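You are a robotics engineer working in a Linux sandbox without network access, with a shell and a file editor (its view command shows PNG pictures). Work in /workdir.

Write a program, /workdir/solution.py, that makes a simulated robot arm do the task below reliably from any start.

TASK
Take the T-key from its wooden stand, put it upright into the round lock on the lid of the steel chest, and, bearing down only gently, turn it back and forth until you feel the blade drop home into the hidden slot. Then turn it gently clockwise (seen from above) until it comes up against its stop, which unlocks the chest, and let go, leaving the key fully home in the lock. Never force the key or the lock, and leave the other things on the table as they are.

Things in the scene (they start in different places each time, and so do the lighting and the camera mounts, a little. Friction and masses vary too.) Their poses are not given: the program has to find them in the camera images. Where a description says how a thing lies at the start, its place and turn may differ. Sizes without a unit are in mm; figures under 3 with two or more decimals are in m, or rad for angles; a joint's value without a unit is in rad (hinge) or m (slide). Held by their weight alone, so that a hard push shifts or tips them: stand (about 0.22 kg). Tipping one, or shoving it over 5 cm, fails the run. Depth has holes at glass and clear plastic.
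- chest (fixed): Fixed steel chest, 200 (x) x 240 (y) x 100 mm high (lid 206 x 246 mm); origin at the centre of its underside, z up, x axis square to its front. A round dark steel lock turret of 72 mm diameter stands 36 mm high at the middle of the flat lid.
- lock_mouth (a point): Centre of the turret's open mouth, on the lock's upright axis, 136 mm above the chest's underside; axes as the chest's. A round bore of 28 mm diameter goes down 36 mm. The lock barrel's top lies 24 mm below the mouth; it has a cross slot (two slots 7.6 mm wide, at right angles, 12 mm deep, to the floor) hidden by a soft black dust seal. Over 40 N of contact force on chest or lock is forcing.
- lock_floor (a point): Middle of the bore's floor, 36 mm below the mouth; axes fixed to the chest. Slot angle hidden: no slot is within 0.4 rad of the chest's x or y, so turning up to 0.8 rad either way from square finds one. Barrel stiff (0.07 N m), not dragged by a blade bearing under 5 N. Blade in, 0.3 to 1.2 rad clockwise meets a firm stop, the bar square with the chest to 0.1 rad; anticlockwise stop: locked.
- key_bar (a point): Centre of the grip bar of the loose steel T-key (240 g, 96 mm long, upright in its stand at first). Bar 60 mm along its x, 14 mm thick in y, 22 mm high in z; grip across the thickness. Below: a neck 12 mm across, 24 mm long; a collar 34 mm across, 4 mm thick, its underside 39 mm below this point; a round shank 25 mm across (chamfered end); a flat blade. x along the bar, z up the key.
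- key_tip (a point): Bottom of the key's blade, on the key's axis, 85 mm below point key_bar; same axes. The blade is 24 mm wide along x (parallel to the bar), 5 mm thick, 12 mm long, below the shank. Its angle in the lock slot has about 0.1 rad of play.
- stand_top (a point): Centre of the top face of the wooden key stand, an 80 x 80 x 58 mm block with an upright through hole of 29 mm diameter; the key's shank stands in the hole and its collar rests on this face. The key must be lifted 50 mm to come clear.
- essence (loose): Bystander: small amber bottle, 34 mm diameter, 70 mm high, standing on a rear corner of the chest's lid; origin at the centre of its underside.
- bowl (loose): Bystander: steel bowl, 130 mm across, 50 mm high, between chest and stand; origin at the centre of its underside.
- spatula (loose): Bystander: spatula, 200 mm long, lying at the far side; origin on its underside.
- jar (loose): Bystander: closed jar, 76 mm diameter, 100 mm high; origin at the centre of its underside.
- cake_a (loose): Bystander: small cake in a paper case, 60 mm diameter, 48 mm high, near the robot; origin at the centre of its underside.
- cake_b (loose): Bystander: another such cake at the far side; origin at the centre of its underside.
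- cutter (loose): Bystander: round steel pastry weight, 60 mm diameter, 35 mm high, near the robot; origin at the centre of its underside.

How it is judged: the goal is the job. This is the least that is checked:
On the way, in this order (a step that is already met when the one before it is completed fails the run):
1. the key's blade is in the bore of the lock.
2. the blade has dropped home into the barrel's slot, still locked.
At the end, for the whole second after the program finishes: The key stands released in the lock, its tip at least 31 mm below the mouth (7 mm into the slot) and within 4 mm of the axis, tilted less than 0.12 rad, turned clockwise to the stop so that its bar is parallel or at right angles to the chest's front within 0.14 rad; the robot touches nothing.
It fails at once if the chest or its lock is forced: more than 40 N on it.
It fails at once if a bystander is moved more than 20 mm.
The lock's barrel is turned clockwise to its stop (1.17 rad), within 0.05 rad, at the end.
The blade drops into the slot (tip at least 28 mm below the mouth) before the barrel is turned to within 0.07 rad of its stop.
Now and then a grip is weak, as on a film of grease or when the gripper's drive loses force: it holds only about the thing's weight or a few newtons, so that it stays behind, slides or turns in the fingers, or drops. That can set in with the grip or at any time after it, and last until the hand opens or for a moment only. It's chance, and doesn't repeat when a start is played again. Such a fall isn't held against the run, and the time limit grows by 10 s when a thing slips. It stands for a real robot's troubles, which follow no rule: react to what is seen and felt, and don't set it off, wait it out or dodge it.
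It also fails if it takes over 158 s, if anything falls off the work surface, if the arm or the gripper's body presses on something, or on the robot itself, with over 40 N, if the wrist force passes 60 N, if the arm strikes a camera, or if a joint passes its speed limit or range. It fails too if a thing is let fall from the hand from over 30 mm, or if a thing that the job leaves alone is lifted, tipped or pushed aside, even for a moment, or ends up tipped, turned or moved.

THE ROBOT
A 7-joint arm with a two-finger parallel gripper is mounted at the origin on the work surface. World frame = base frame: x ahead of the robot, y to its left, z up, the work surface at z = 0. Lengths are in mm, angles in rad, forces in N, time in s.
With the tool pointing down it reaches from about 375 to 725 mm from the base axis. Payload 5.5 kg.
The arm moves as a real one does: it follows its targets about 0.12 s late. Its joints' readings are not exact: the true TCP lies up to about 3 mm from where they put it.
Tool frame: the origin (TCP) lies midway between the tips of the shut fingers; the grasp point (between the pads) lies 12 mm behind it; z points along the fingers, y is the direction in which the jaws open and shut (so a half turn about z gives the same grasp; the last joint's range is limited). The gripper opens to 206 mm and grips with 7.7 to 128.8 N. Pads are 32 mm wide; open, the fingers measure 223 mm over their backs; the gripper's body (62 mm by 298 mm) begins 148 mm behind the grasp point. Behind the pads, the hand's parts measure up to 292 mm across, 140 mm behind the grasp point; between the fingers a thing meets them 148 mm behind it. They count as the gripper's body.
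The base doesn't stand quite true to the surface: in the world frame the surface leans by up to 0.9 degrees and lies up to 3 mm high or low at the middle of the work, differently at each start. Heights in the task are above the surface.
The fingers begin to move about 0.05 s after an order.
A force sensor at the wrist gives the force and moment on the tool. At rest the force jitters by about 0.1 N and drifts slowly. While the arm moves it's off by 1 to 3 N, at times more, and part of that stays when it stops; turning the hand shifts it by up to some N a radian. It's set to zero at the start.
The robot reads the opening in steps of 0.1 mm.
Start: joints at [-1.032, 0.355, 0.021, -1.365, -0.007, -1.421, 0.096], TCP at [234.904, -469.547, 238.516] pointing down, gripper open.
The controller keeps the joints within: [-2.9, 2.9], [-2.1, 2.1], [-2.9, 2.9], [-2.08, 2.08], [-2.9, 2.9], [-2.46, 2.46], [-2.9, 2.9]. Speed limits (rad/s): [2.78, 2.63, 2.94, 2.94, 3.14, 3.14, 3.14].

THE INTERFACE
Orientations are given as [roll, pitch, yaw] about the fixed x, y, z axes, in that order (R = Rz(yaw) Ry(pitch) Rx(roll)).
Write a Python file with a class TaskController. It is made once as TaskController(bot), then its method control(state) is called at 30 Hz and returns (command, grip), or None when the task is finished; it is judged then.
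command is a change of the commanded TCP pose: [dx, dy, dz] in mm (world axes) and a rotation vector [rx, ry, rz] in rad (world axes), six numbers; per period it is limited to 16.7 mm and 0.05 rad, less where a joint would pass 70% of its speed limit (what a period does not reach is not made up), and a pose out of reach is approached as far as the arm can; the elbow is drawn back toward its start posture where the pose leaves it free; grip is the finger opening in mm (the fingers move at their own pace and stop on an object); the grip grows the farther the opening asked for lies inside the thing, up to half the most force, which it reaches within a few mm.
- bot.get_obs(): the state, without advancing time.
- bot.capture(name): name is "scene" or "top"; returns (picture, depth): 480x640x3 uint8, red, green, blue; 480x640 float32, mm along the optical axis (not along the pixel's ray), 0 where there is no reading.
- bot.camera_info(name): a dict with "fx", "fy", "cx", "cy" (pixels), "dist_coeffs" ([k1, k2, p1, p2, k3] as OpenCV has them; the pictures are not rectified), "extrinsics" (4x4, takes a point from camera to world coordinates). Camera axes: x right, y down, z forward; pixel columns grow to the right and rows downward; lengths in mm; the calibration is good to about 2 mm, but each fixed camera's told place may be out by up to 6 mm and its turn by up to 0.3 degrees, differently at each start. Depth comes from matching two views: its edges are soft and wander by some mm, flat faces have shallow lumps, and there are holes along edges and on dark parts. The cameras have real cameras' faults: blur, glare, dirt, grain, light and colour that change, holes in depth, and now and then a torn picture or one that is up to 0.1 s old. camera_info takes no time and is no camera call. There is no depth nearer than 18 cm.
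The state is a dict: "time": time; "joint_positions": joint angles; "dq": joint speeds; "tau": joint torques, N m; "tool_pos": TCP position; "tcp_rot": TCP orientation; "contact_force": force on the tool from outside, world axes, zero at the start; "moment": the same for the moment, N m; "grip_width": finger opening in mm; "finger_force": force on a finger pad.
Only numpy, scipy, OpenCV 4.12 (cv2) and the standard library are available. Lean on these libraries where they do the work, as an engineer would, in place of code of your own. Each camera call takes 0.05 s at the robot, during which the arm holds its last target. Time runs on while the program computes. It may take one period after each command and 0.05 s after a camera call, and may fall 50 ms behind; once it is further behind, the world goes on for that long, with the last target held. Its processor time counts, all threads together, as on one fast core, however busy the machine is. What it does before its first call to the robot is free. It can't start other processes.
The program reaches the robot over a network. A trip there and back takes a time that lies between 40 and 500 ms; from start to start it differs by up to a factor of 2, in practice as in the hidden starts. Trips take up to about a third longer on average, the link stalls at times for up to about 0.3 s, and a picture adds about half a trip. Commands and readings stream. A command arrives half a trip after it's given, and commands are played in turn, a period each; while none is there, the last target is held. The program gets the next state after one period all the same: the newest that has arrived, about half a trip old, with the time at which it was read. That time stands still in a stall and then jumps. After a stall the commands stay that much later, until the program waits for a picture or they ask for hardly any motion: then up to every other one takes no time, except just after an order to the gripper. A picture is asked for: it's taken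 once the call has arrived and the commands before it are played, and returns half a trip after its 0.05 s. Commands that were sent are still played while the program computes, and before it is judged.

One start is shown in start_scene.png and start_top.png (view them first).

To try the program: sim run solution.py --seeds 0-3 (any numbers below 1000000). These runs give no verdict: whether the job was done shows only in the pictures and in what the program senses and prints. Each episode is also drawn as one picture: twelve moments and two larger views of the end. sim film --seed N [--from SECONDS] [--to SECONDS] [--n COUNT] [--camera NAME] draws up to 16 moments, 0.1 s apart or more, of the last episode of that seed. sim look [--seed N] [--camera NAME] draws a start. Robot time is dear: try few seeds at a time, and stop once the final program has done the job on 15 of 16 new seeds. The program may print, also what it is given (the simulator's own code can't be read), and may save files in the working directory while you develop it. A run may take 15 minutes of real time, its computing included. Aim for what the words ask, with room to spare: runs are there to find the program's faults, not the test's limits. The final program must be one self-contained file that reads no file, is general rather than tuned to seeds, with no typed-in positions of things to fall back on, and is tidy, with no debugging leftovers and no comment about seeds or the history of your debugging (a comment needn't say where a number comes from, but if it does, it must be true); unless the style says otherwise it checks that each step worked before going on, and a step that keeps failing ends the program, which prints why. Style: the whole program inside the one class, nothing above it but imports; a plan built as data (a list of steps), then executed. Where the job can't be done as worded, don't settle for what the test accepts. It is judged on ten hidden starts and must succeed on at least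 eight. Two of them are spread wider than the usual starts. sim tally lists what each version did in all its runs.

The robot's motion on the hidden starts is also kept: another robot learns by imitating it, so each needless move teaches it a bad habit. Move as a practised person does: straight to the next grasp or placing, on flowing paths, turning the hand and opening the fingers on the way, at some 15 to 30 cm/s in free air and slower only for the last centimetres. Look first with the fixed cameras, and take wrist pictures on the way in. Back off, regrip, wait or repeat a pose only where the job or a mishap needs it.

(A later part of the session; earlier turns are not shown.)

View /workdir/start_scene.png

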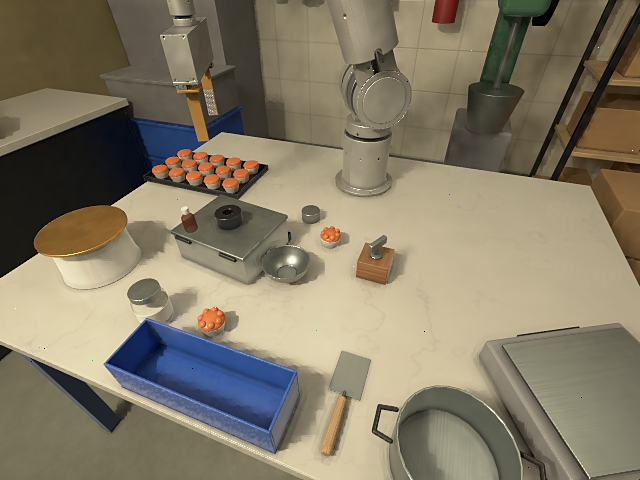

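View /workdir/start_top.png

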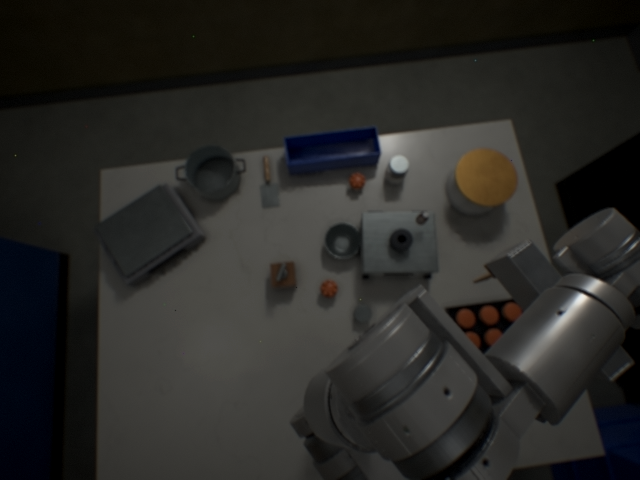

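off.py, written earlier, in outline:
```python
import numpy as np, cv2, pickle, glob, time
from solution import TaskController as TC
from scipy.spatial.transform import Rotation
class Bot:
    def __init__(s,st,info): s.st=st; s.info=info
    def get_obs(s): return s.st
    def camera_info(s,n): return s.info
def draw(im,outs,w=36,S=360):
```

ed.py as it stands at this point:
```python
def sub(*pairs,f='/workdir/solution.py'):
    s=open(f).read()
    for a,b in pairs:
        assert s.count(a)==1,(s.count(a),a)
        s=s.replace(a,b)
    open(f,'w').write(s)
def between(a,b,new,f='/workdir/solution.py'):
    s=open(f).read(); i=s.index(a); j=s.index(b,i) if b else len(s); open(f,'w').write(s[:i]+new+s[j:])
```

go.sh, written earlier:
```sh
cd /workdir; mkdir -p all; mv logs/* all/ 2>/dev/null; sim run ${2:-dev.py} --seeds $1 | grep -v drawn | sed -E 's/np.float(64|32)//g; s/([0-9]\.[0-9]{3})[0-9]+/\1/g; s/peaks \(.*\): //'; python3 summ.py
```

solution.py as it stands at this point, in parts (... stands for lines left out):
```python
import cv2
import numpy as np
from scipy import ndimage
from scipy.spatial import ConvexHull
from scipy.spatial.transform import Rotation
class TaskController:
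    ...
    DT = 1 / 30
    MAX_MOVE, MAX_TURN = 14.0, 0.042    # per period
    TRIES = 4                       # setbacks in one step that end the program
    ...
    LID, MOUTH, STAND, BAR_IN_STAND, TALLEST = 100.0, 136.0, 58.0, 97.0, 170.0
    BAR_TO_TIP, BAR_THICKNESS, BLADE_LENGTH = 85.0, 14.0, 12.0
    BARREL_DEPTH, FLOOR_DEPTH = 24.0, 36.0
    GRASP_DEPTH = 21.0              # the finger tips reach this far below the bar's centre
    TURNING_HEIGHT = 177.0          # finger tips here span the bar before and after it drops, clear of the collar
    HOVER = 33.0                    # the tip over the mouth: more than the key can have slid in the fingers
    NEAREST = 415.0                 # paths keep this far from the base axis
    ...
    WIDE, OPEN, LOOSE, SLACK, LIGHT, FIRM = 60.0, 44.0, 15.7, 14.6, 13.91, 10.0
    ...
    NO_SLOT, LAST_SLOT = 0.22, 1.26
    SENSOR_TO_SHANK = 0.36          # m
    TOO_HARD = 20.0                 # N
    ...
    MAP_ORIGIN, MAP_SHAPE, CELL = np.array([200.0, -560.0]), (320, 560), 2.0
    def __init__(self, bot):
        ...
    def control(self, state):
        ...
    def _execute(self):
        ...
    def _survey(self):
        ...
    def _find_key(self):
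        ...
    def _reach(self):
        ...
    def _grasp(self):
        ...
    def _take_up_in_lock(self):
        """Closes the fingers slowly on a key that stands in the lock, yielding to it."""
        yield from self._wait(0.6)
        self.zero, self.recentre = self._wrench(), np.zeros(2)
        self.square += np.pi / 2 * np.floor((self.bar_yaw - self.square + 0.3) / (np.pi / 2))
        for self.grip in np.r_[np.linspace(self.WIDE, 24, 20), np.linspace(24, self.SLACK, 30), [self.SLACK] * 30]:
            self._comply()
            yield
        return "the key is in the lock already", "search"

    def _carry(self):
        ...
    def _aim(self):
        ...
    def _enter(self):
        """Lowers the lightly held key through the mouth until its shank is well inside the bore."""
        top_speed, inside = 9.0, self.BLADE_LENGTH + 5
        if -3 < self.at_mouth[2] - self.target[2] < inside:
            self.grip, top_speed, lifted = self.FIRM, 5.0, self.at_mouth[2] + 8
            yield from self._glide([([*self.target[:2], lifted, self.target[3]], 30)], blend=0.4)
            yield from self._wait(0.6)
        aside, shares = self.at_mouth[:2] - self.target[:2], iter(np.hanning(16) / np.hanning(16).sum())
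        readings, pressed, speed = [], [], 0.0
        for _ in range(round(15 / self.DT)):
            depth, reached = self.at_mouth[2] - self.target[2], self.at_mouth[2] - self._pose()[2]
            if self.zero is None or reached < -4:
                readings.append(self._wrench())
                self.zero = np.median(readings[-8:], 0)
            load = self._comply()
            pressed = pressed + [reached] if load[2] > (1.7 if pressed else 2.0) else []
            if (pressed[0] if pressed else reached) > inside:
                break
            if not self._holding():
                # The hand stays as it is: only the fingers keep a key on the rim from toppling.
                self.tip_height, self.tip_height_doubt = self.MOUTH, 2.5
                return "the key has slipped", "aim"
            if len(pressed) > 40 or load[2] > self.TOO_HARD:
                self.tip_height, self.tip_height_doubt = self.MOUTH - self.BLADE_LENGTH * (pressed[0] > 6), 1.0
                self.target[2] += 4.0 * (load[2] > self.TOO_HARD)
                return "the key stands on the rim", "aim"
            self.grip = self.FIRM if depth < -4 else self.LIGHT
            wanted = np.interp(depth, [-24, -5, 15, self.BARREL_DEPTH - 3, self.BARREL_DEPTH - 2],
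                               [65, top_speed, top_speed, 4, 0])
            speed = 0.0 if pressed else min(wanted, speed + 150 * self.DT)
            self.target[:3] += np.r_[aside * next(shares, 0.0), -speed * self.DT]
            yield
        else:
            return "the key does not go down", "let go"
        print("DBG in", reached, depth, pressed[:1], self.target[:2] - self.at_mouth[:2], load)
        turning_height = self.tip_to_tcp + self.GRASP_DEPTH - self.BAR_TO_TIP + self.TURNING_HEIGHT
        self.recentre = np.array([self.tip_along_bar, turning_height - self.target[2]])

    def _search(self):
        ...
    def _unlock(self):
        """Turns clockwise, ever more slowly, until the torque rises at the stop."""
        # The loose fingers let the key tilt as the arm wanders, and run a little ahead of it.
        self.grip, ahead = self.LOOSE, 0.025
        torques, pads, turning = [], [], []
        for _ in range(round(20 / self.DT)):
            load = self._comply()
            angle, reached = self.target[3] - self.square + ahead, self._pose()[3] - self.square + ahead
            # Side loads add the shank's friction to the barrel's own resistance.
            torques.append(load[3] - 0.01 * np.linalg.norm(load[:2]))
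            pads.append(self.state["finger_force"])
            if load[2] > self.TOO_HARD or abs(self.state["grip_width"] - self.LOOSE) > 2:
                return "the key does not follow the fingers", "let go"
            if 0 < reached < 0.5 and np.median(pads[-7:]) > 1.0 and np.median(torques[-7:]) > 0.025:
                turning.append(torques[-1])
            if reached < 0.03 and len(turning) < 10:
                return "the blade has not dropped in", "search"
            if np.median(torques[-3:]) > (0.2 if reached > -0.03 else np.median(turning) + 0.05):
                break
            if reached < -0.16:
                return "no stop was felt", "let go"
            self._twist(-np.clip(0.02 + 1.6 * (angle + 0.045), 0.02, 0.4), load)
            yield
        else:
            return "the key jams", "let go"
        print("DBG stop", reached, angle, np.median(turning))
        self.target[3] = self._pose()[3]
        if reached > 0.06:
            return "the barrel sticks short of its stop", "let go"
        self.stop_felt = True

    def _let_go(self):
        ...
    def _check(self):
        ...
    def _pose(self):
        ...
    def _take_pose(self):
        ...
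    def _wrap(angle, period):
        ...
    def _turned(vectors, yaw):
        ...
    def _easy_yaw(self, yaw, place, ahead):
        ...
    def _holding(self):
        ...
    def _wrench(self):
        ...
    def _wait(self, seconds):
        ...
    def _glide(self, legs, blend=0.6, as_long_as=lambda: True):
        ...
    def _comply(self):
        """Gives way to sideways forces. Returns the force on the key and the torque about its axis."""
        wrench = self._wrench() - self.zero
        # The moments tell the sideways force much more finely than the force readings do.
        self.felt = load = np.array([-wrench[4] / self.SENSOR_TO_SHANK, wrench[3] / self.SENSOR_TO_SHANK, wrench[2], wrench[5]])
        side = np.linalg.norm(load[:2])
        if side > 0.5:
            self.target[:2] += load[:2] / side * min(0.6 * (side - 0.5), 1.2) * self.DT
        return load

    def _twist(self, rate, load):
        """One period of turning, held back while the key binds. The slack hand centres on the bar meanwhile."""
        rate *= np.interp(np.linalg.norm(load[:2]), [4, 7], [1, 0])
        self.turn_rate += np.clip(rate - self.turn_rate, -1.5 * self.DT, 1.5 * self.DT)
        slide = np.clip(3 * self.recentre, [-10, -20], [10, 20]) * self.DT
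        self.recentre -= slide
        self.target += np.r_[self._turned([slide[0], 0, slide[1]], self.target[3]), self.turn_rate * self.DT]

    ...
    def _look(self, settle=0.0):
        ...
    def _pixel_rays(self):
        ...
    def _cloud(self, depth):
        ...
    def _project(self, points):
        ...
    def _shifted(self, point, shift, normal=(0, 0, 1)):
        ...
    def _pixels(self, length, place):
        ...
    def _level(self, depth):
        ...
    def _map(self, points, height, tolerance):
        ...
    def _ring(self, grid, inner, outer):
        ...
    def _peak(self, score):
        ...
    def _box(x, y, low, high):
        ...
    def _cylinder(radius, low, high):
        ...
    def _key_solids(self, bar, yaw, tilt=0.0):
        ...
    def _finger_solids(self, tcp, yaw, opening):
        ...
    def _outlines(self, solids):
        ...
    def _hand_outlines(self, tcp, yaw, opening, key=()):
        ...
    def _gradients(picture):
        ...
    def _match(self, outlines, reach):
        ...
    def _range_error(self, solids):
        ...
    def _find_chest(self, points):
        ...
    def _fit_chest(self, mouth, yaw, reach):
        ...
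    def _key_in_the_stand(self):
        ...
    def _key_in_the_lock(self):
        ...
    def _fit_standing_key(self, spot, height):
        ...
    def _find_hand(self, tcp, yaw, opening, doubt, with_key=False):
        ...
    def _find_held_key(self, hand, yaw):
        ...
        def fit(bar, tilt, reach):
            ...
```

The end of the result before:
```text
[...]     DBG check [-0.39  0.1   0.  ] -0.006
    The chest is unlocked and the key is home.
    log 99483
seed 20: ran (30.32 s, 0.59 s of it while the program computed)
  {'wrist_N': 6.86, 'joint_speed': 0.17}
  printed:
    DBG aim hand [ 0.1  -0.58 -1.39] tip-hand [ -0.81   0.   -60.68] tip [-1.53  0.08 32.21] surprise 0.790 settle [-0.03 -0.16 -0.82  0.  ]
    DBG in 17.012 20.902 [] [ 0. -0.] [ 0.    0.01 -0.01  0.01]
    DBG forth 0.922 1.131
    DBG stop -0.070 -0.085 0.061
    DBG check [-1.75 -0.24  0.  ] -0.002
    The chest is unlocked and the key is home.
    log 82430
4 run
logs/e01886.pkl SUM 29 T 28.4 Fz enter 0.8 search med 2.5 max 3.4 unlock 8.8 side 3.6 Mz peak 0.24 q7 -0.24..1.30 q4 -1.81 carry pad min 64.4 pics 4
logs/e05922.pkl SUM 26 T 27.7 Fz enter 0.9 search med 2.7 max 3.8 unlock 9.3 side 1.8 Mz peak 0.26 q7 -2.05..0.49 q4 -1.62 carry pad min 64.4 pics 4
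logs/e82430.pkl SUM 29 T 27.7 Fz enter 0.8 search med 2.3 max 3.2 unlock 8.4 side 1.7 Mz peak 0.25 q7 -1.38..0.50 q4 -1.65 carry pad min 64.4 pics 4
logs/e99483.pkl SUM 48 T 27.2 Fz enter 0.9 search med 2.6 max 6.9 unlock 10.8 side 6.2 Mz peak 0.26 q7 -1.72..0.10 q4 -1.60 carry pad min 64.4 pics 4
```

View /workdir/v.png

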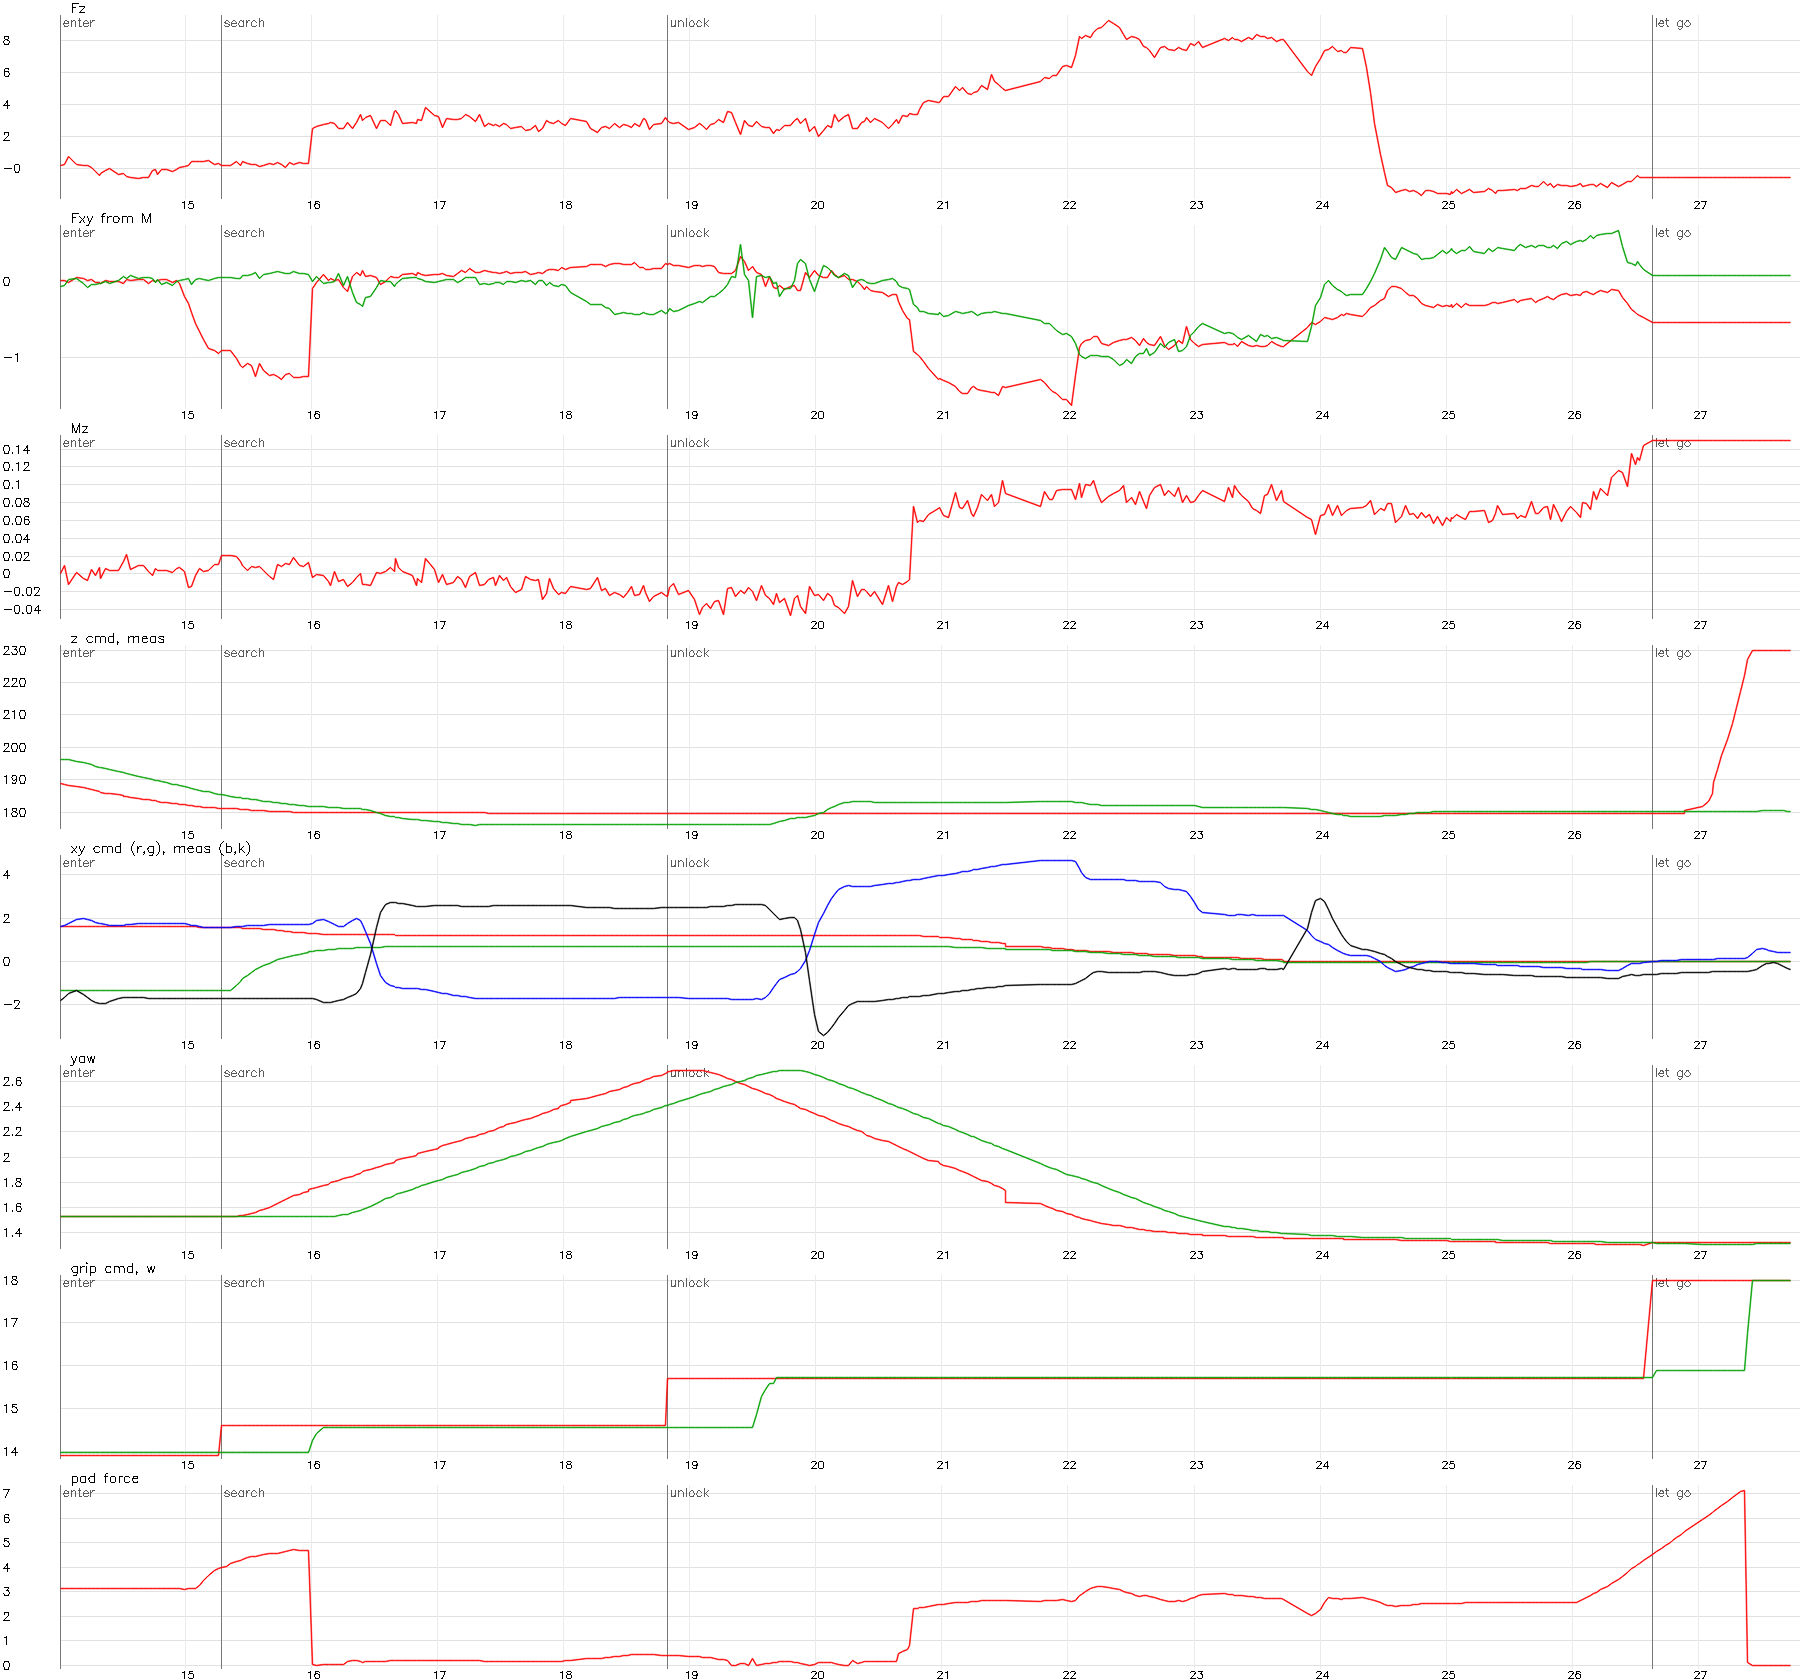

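```bash
cd /workdir; python3 plot.py logs/e99483.pkl 12 60; cat > m.py <<'E'
from off import *
A=[]
for f in sorted(glob.glob('logs/e*.pkl')):
    d=pickle.load(open(f,'rb')); p=d['pics']; c=TC(Bot(p[0][5],d['info'])); c._level(p[0][3]); v=d['v']; c.mouth=v['mouth']
    _,n,im,c.depth,x,st=p[2]; c.gradients=c._gradients(im); h=c._find_hand(x[:3]+v['bias'],x[3],14,9,True); tip=c._find_held_key(h,x[3])
    fo,ko=c._hand_outlines(h,x[3],14,c._key_solids(tip+[0,0,85],x[3])); A.append(draw(im,fo+ko,30,450))
sheet(A,4,'v1.png')
E
python3 m.py >/dev/null
```

View /workdir/v.png

View /workdir/v1.png

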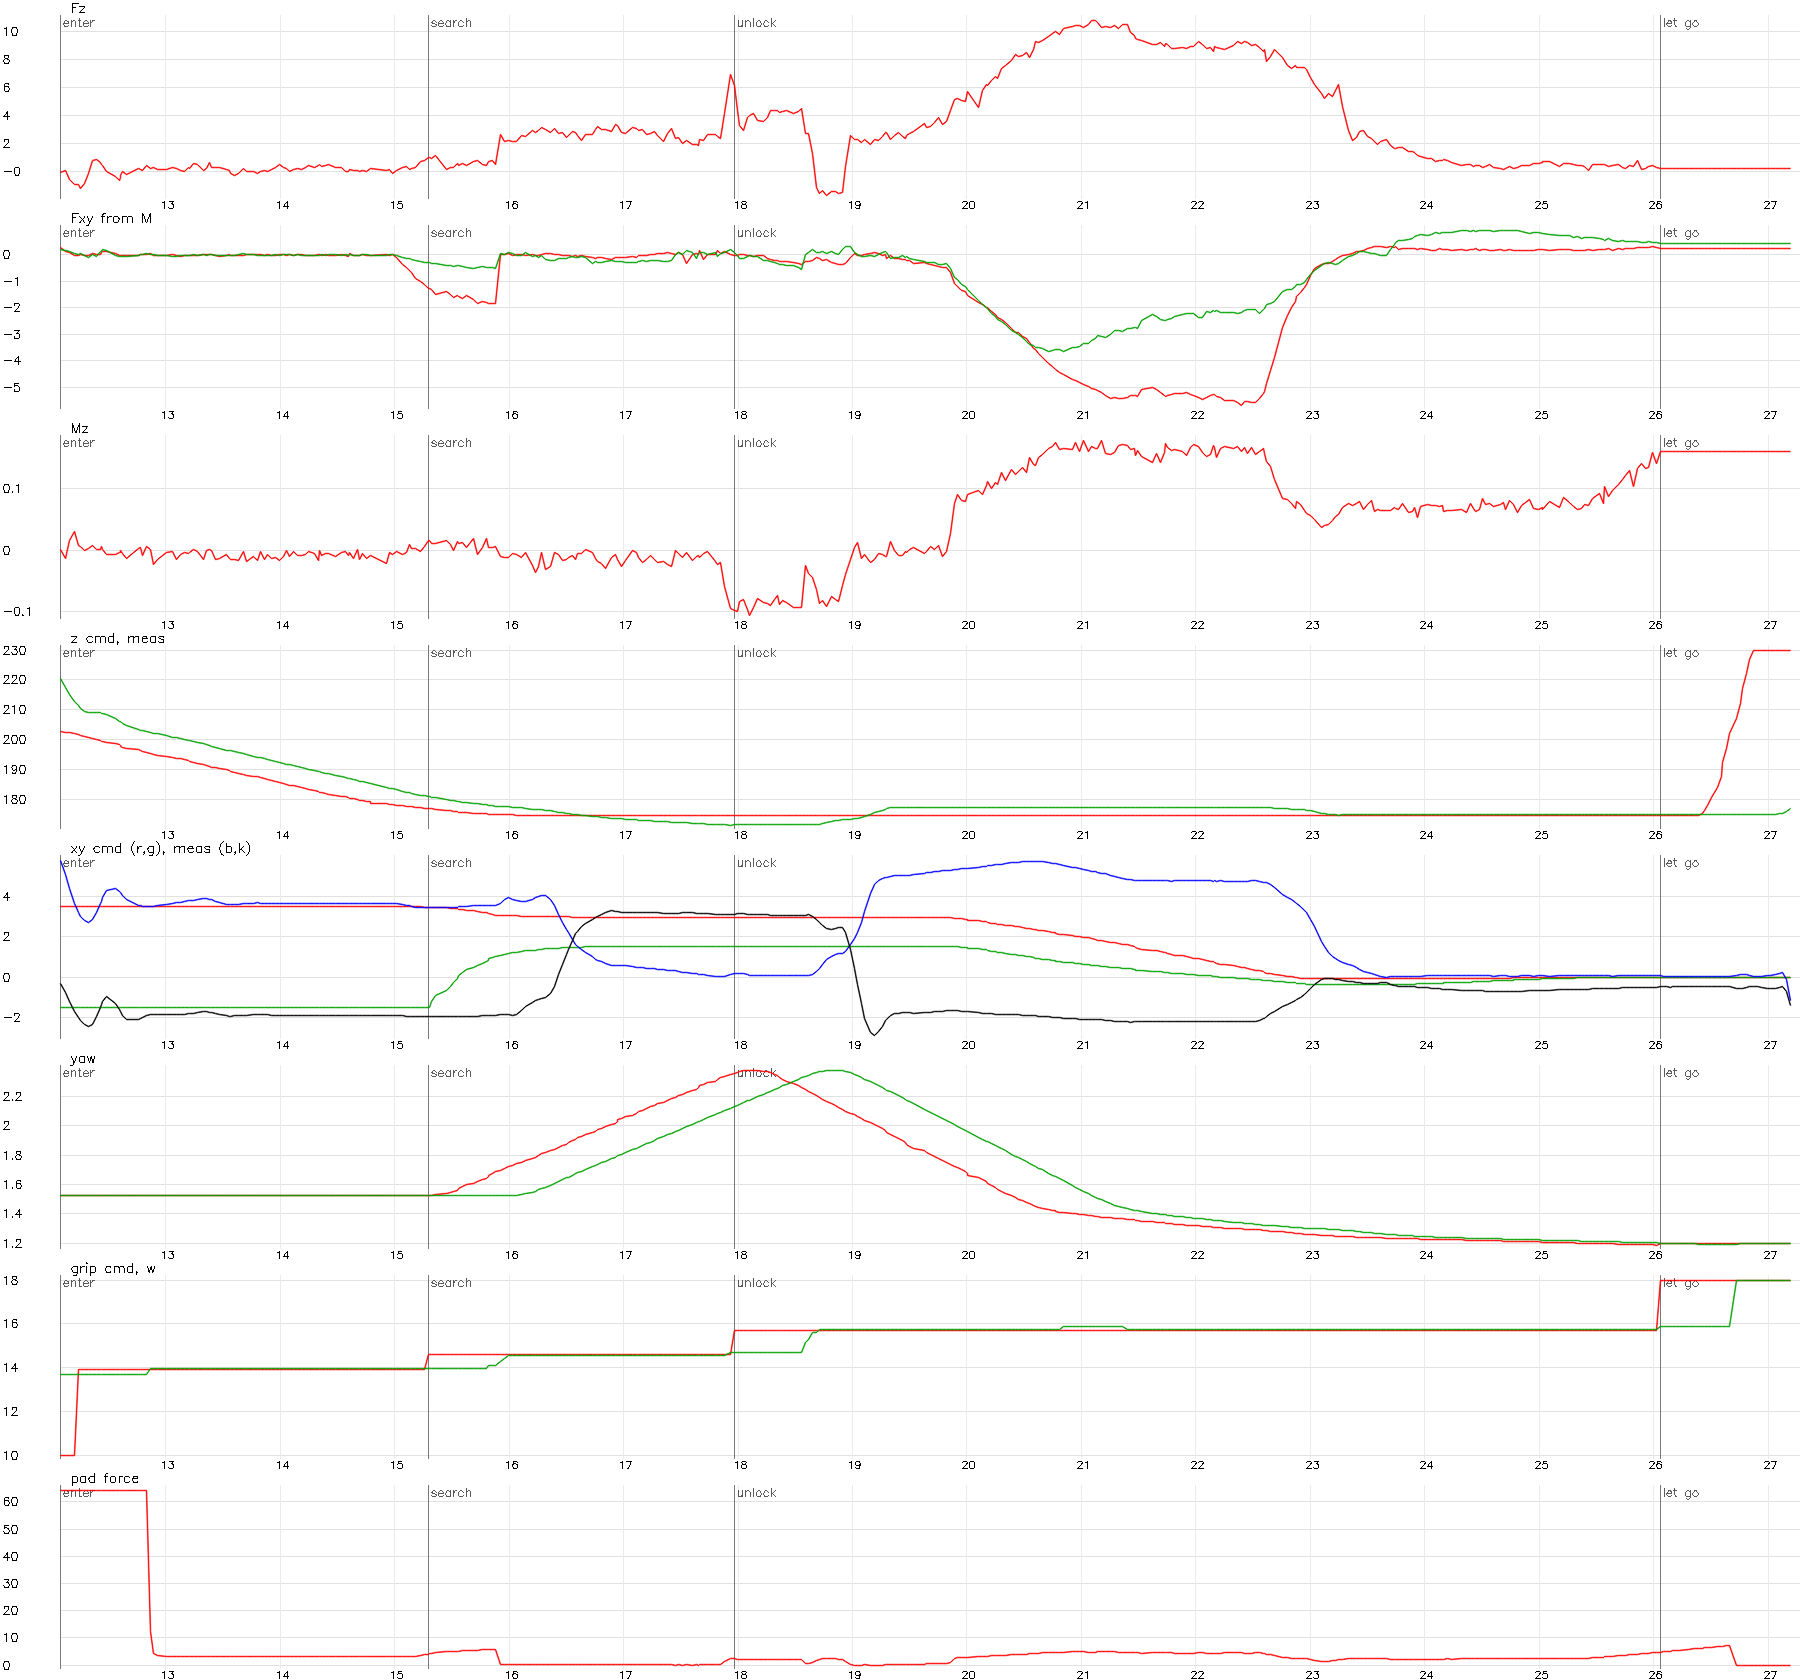

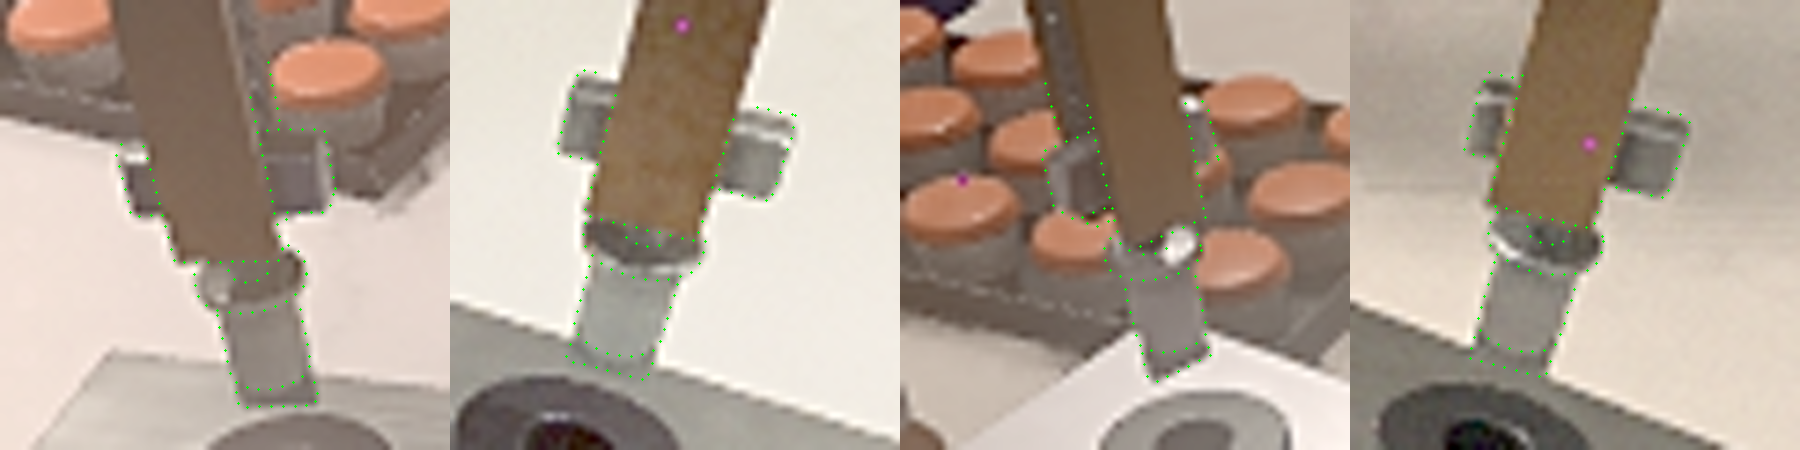

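```bash
cd /workdir; python3 - <<'E'
from ed import *
sub(("""        self.recentre = np.array([self.tip_along_bar, turning_height - self.target[2]])
""","""        self.recentre = self._turned([self.tip_along_bar, 0, turning_height - self.target[2]], self.target[3])
        # A shank that rubs on one side has the bore's clearance on the other.
        side = np.linalg.norm(load[:2])
        if side > 0.4:
            self.recentre[:2] += 1.3 * load[:2] / side
"""),
("self._wrench(), np.zeros(2)","self._wrench(), np.zeros(3)"),
("min(0.6 * (side - 0.5), 1.2)","min(side - 0.5, 3.0)"),
("""        slide = np.clip(3 * self.recentre, [-10, -20], [10, 20]) * self.DT
""","""        slide = np.clip(3 * self.recentre, -20, 20) * self.DT
"""),
("np.r_[self._turned([slide[0], 0, slide[1]], self.target[3]), self.turn_rate * self.DT]","np.r_[slide, self.turn_rate * self.DT]"),
("(angle + 0.045)","(angle + 0.05)"))
E
bash go.sh 19,23-29 | grep -v "DBG key\|DBG lock\|DBG bias"
```

```text
seed 19: ran (28.47 s, 0.72 s of it while the program computed)
  {'wrist_N': 6.32, 'joint_speed': 0.16}
  printed:
    DBG aim hand [-2.74  2.99  1.26] tip-hand [  2.32  -0.   -63.88] tip [-1.   -0.7  32.81] surprise 0.191 settle [ 0.26 -0.44  0.37 -0.  ]
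    DBG in 17.542 21.310 [] [-0.03 -0.01] [-1.04 -0.39  0.71  0.01]
    DBG forth 0.863 1.083
    DBG stop -0.076 -0.090 0.078
    DBG check [-0.21 -0.64  0.  ] 0.001
    The chest is unlocked and the key is home.
    log 99483
seed 23: ran (28.34 s, 0.67 s of it while the program computed)
  {'wrist_N': 5.82, 'joint_speed': 0.48}
  printed:
    DBG aim hand [-4.23  4.61 -4.21] tip-hand [ -1.73  -0.   -61.57] tip [ 0.34  1.31 32.56] surprise 0.439 settle [ 0.16 -0.32  0.33 -0.  ]
    DBG in 17.573 21.710 [] [ 0. -0.] [-0.02  0.01  0.04 -0.  ]
    DBG forth 0.613 0.863
    DBG stop -0.083 -0.098 0.057
    DBG check [-0.65 -0.96  0.  ] -0.041
    The chest is unlocked and the key is home.
    log 79218
seed 24: ran (29.3 s, 0.7 s of it while the program computed)
  {'wrist_N': 6.24, 'joint_speed': 0.48}
  printed:
    DBG aim hand [-4.65  5.28 -5.18] tip-hand [  0.07   0.   -62.78] tip [-1.98  0.6  31.94] surprise 1.064 settle [ 0.2  -1.39  0.22  0.  ]
    DBG in 17.459 21.338 [] [-0.  0.] [ 0.01  0.01  0.39 -0.  ]
    DBG forth 0.783 1.020
    DBG stop -0.082 -0.099 0.072
    DBG check [-1.19 -0.25  0.  ] -0.009
    The chest is unlocked and the key is home.
    log 84103
seed 25: ran (32.23 s, 0.53 s of it while the program computed)
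  {'wrist_N': 5.95, 'joint_speed': 0.19}
  printed:
    DBG aim hand [-5.37 -2.22 -5.88] tip-hand [  2.93   0.   -64.17] tip [ 3.44 -1.91 31.38] surprise 1.617 settle [-0.04  0.06 -0.02  0.  ]
    DBG in 17.188 21.139 [] [0. 0.] [ 0.01 -0.   -0.04  0.01]
    DBG forth 1.005 1.230
    DBG stop -0.067 -0.081 0.074
    DBG check [-1.1  -0.69  0.  ] -0.006
    The chest is unlocked and the key is home.
    log 90860
seed 26: ran (27.71 s, 0.5 s of it while the program computed)
  {'wrist_N': 5.6, 'joint_speed': 0.19}
  printed:
    DBG aim hand [  4.7    3.92 -10.62] tip-hand [ -6.73   0.   -57.58] tip [ 2.1   4.09 32.27] surprise 0.728 settle [ 0.17 -0.25  0.4   0.  ]
    DBG in 17.140 21.335 [] [-0.01 -0.01] [-0.61 -0.32 -0.15 -0.01]
    DBG forth 0.671 0.907
    DBG stop -0.075 -0.090 0.059
    DBG check [-0.77 -1.44  0.  ] -0.025
    The chest is unlocked and the key is home.
    log 88227
seed 27: ran (27.87 s, 0.61 s of it while the program computed)
  {'wrist_N': 7.04, 'joint_speed': 0.48}
  printed:
    DBG aim hand [ 0.61  5.61 -5.07] tip-hand [ -2.46   0.   -64.74] tip [ 1.62  4.3  32.76] surprise 0.239 settle [-0.07 -0.44 -0.85 -0.  ]
    DBG in 17.165 20.580 [] [0. 0.] [ 0.05 -0.    0.11 -0.01]
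    DBG forth 1.056 1.235
    DBG stop -0.073 -0.084 0.063
    DBG check [-0.56  1.26  0.  ] 0.029
    The chest is unlocked and the key is home.
    log 88634
seed 28: ran (28.61 s, 0.75 s of it while the program computed)
  {'wrist_N': 5.62, 'joint_speed': 0.42}
  printed:
    DBG aim hand [ 1.31  7.62 -1.24] tip-hand [  2.24   0.   -62.7 ] tip [-0.44 -2.57 33.57] surprise -0.572 settle [-0.52  1.05 -0.01  0.  ]
    DBG in 17.218 20.294 [] [ 0. -0.] [-0.05 -0.01  0.29  0.  ]
    DBG forth 1.058 1.236
    DBG stop -0.081 -0.091 0.074
    DBG check [-0.   -1.18  0.  ] 0.034
    The chest is unlocked and the key is home.
    log 68051
seed 29: ran (29.12 s, 0.72 s of it while the program computed)
  {'wrist_N': 6.44, 'joint_speed': 0.19}
  printed:
    DBG aim hand [10.32 -1.74  0.53] tip-hand [  0.06   0.   -64.23] tip [ 0.74 -4.95 30.8 ] surprise 2.203 settle [ 0.21 -0.46  0.36 -0.  ]
    DBG in 17.036 20.641 [] [-0.  0.] [ 0.   -0.    0.04 -0.01]
    DBG forth 1.055 1.239
    DBG stop -0.072 -0.084 0.068
    DBG check [-0.38  0.54  0.  ] -0.002
    The chest is unlocked and the key is home.
    log 4699
8 run
logs/e04699.pkl SUM 23 T 26.7 Fz enter 1.0 search med 2.3 max 3.1 unlock 8.6 side 2.4 Mz peak 0.22 q7 -2.24..0.20 q4 -1.71 carry pad min 64.4 pics 4
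logs/e68051.pkl SUM 23 T 26.3 Fz enter 0.7 search med 2.4 max 3.3 unlock 8.4 side 2.4 Mz peak 0.20 q7 0.10..2.10 q4 -1.43 carry pad min 64.4 pics 4
logs/e79218.pkl SUM 25 T 25.6 Fz enter 0.5 search med 2.3 max 3.3 unlock 8.4 side 1.3 Mz peak 0.23 q7 -0.74..2.24 q4 -1.40 carry pad min 64.4 pics 4
logs/e84103.pkl SUM 23 T 26.5 Fz enter 1.1 search med 2.3 max 3.1 unlock 8.6 side 2.1 Mz peak 0.26 q7 -0.40..2.17 q4 -1.58 carry pad min 64.4 pics 4
logs/e88227.pkl SUM 23 T 25.1 Fz enter 0.8 search med 2.4 max 3.5 unlock 8.0 side 1.3 Mz peak 0.21 q7 0.06..1.14 q4 -1.85 carry pad min 42.9 pics 4
logs/e88634.pkl SUM 25 T 25.5 Fz enter 0.7 search med 2.2 max 3.1 unlock 8.8 side 2.7 Mz peak 0.19 q7 -0.42..2.26 q4 -1.59 carry pad min 64.4 pics 4
logs/e90860.pkl SUM 26 T 28.0 Fz enter 0.6 search med 2.3 max 3.1 unlock 8.0 side 1.5 Mz peak 0.22 q7 -1.63..0.34 q4 -1.76 carry pad min 64.4 pics 6
logs/e99483.pkl SUM 26 T 26.0 Fz enter 0.8 search med 2.5 max 7.0 unlock 8.6 side 1.6 Mz peak 0.24 q7 -1.76..0.10 q4 -1.61 carry pad min 64.4 pics 4
```

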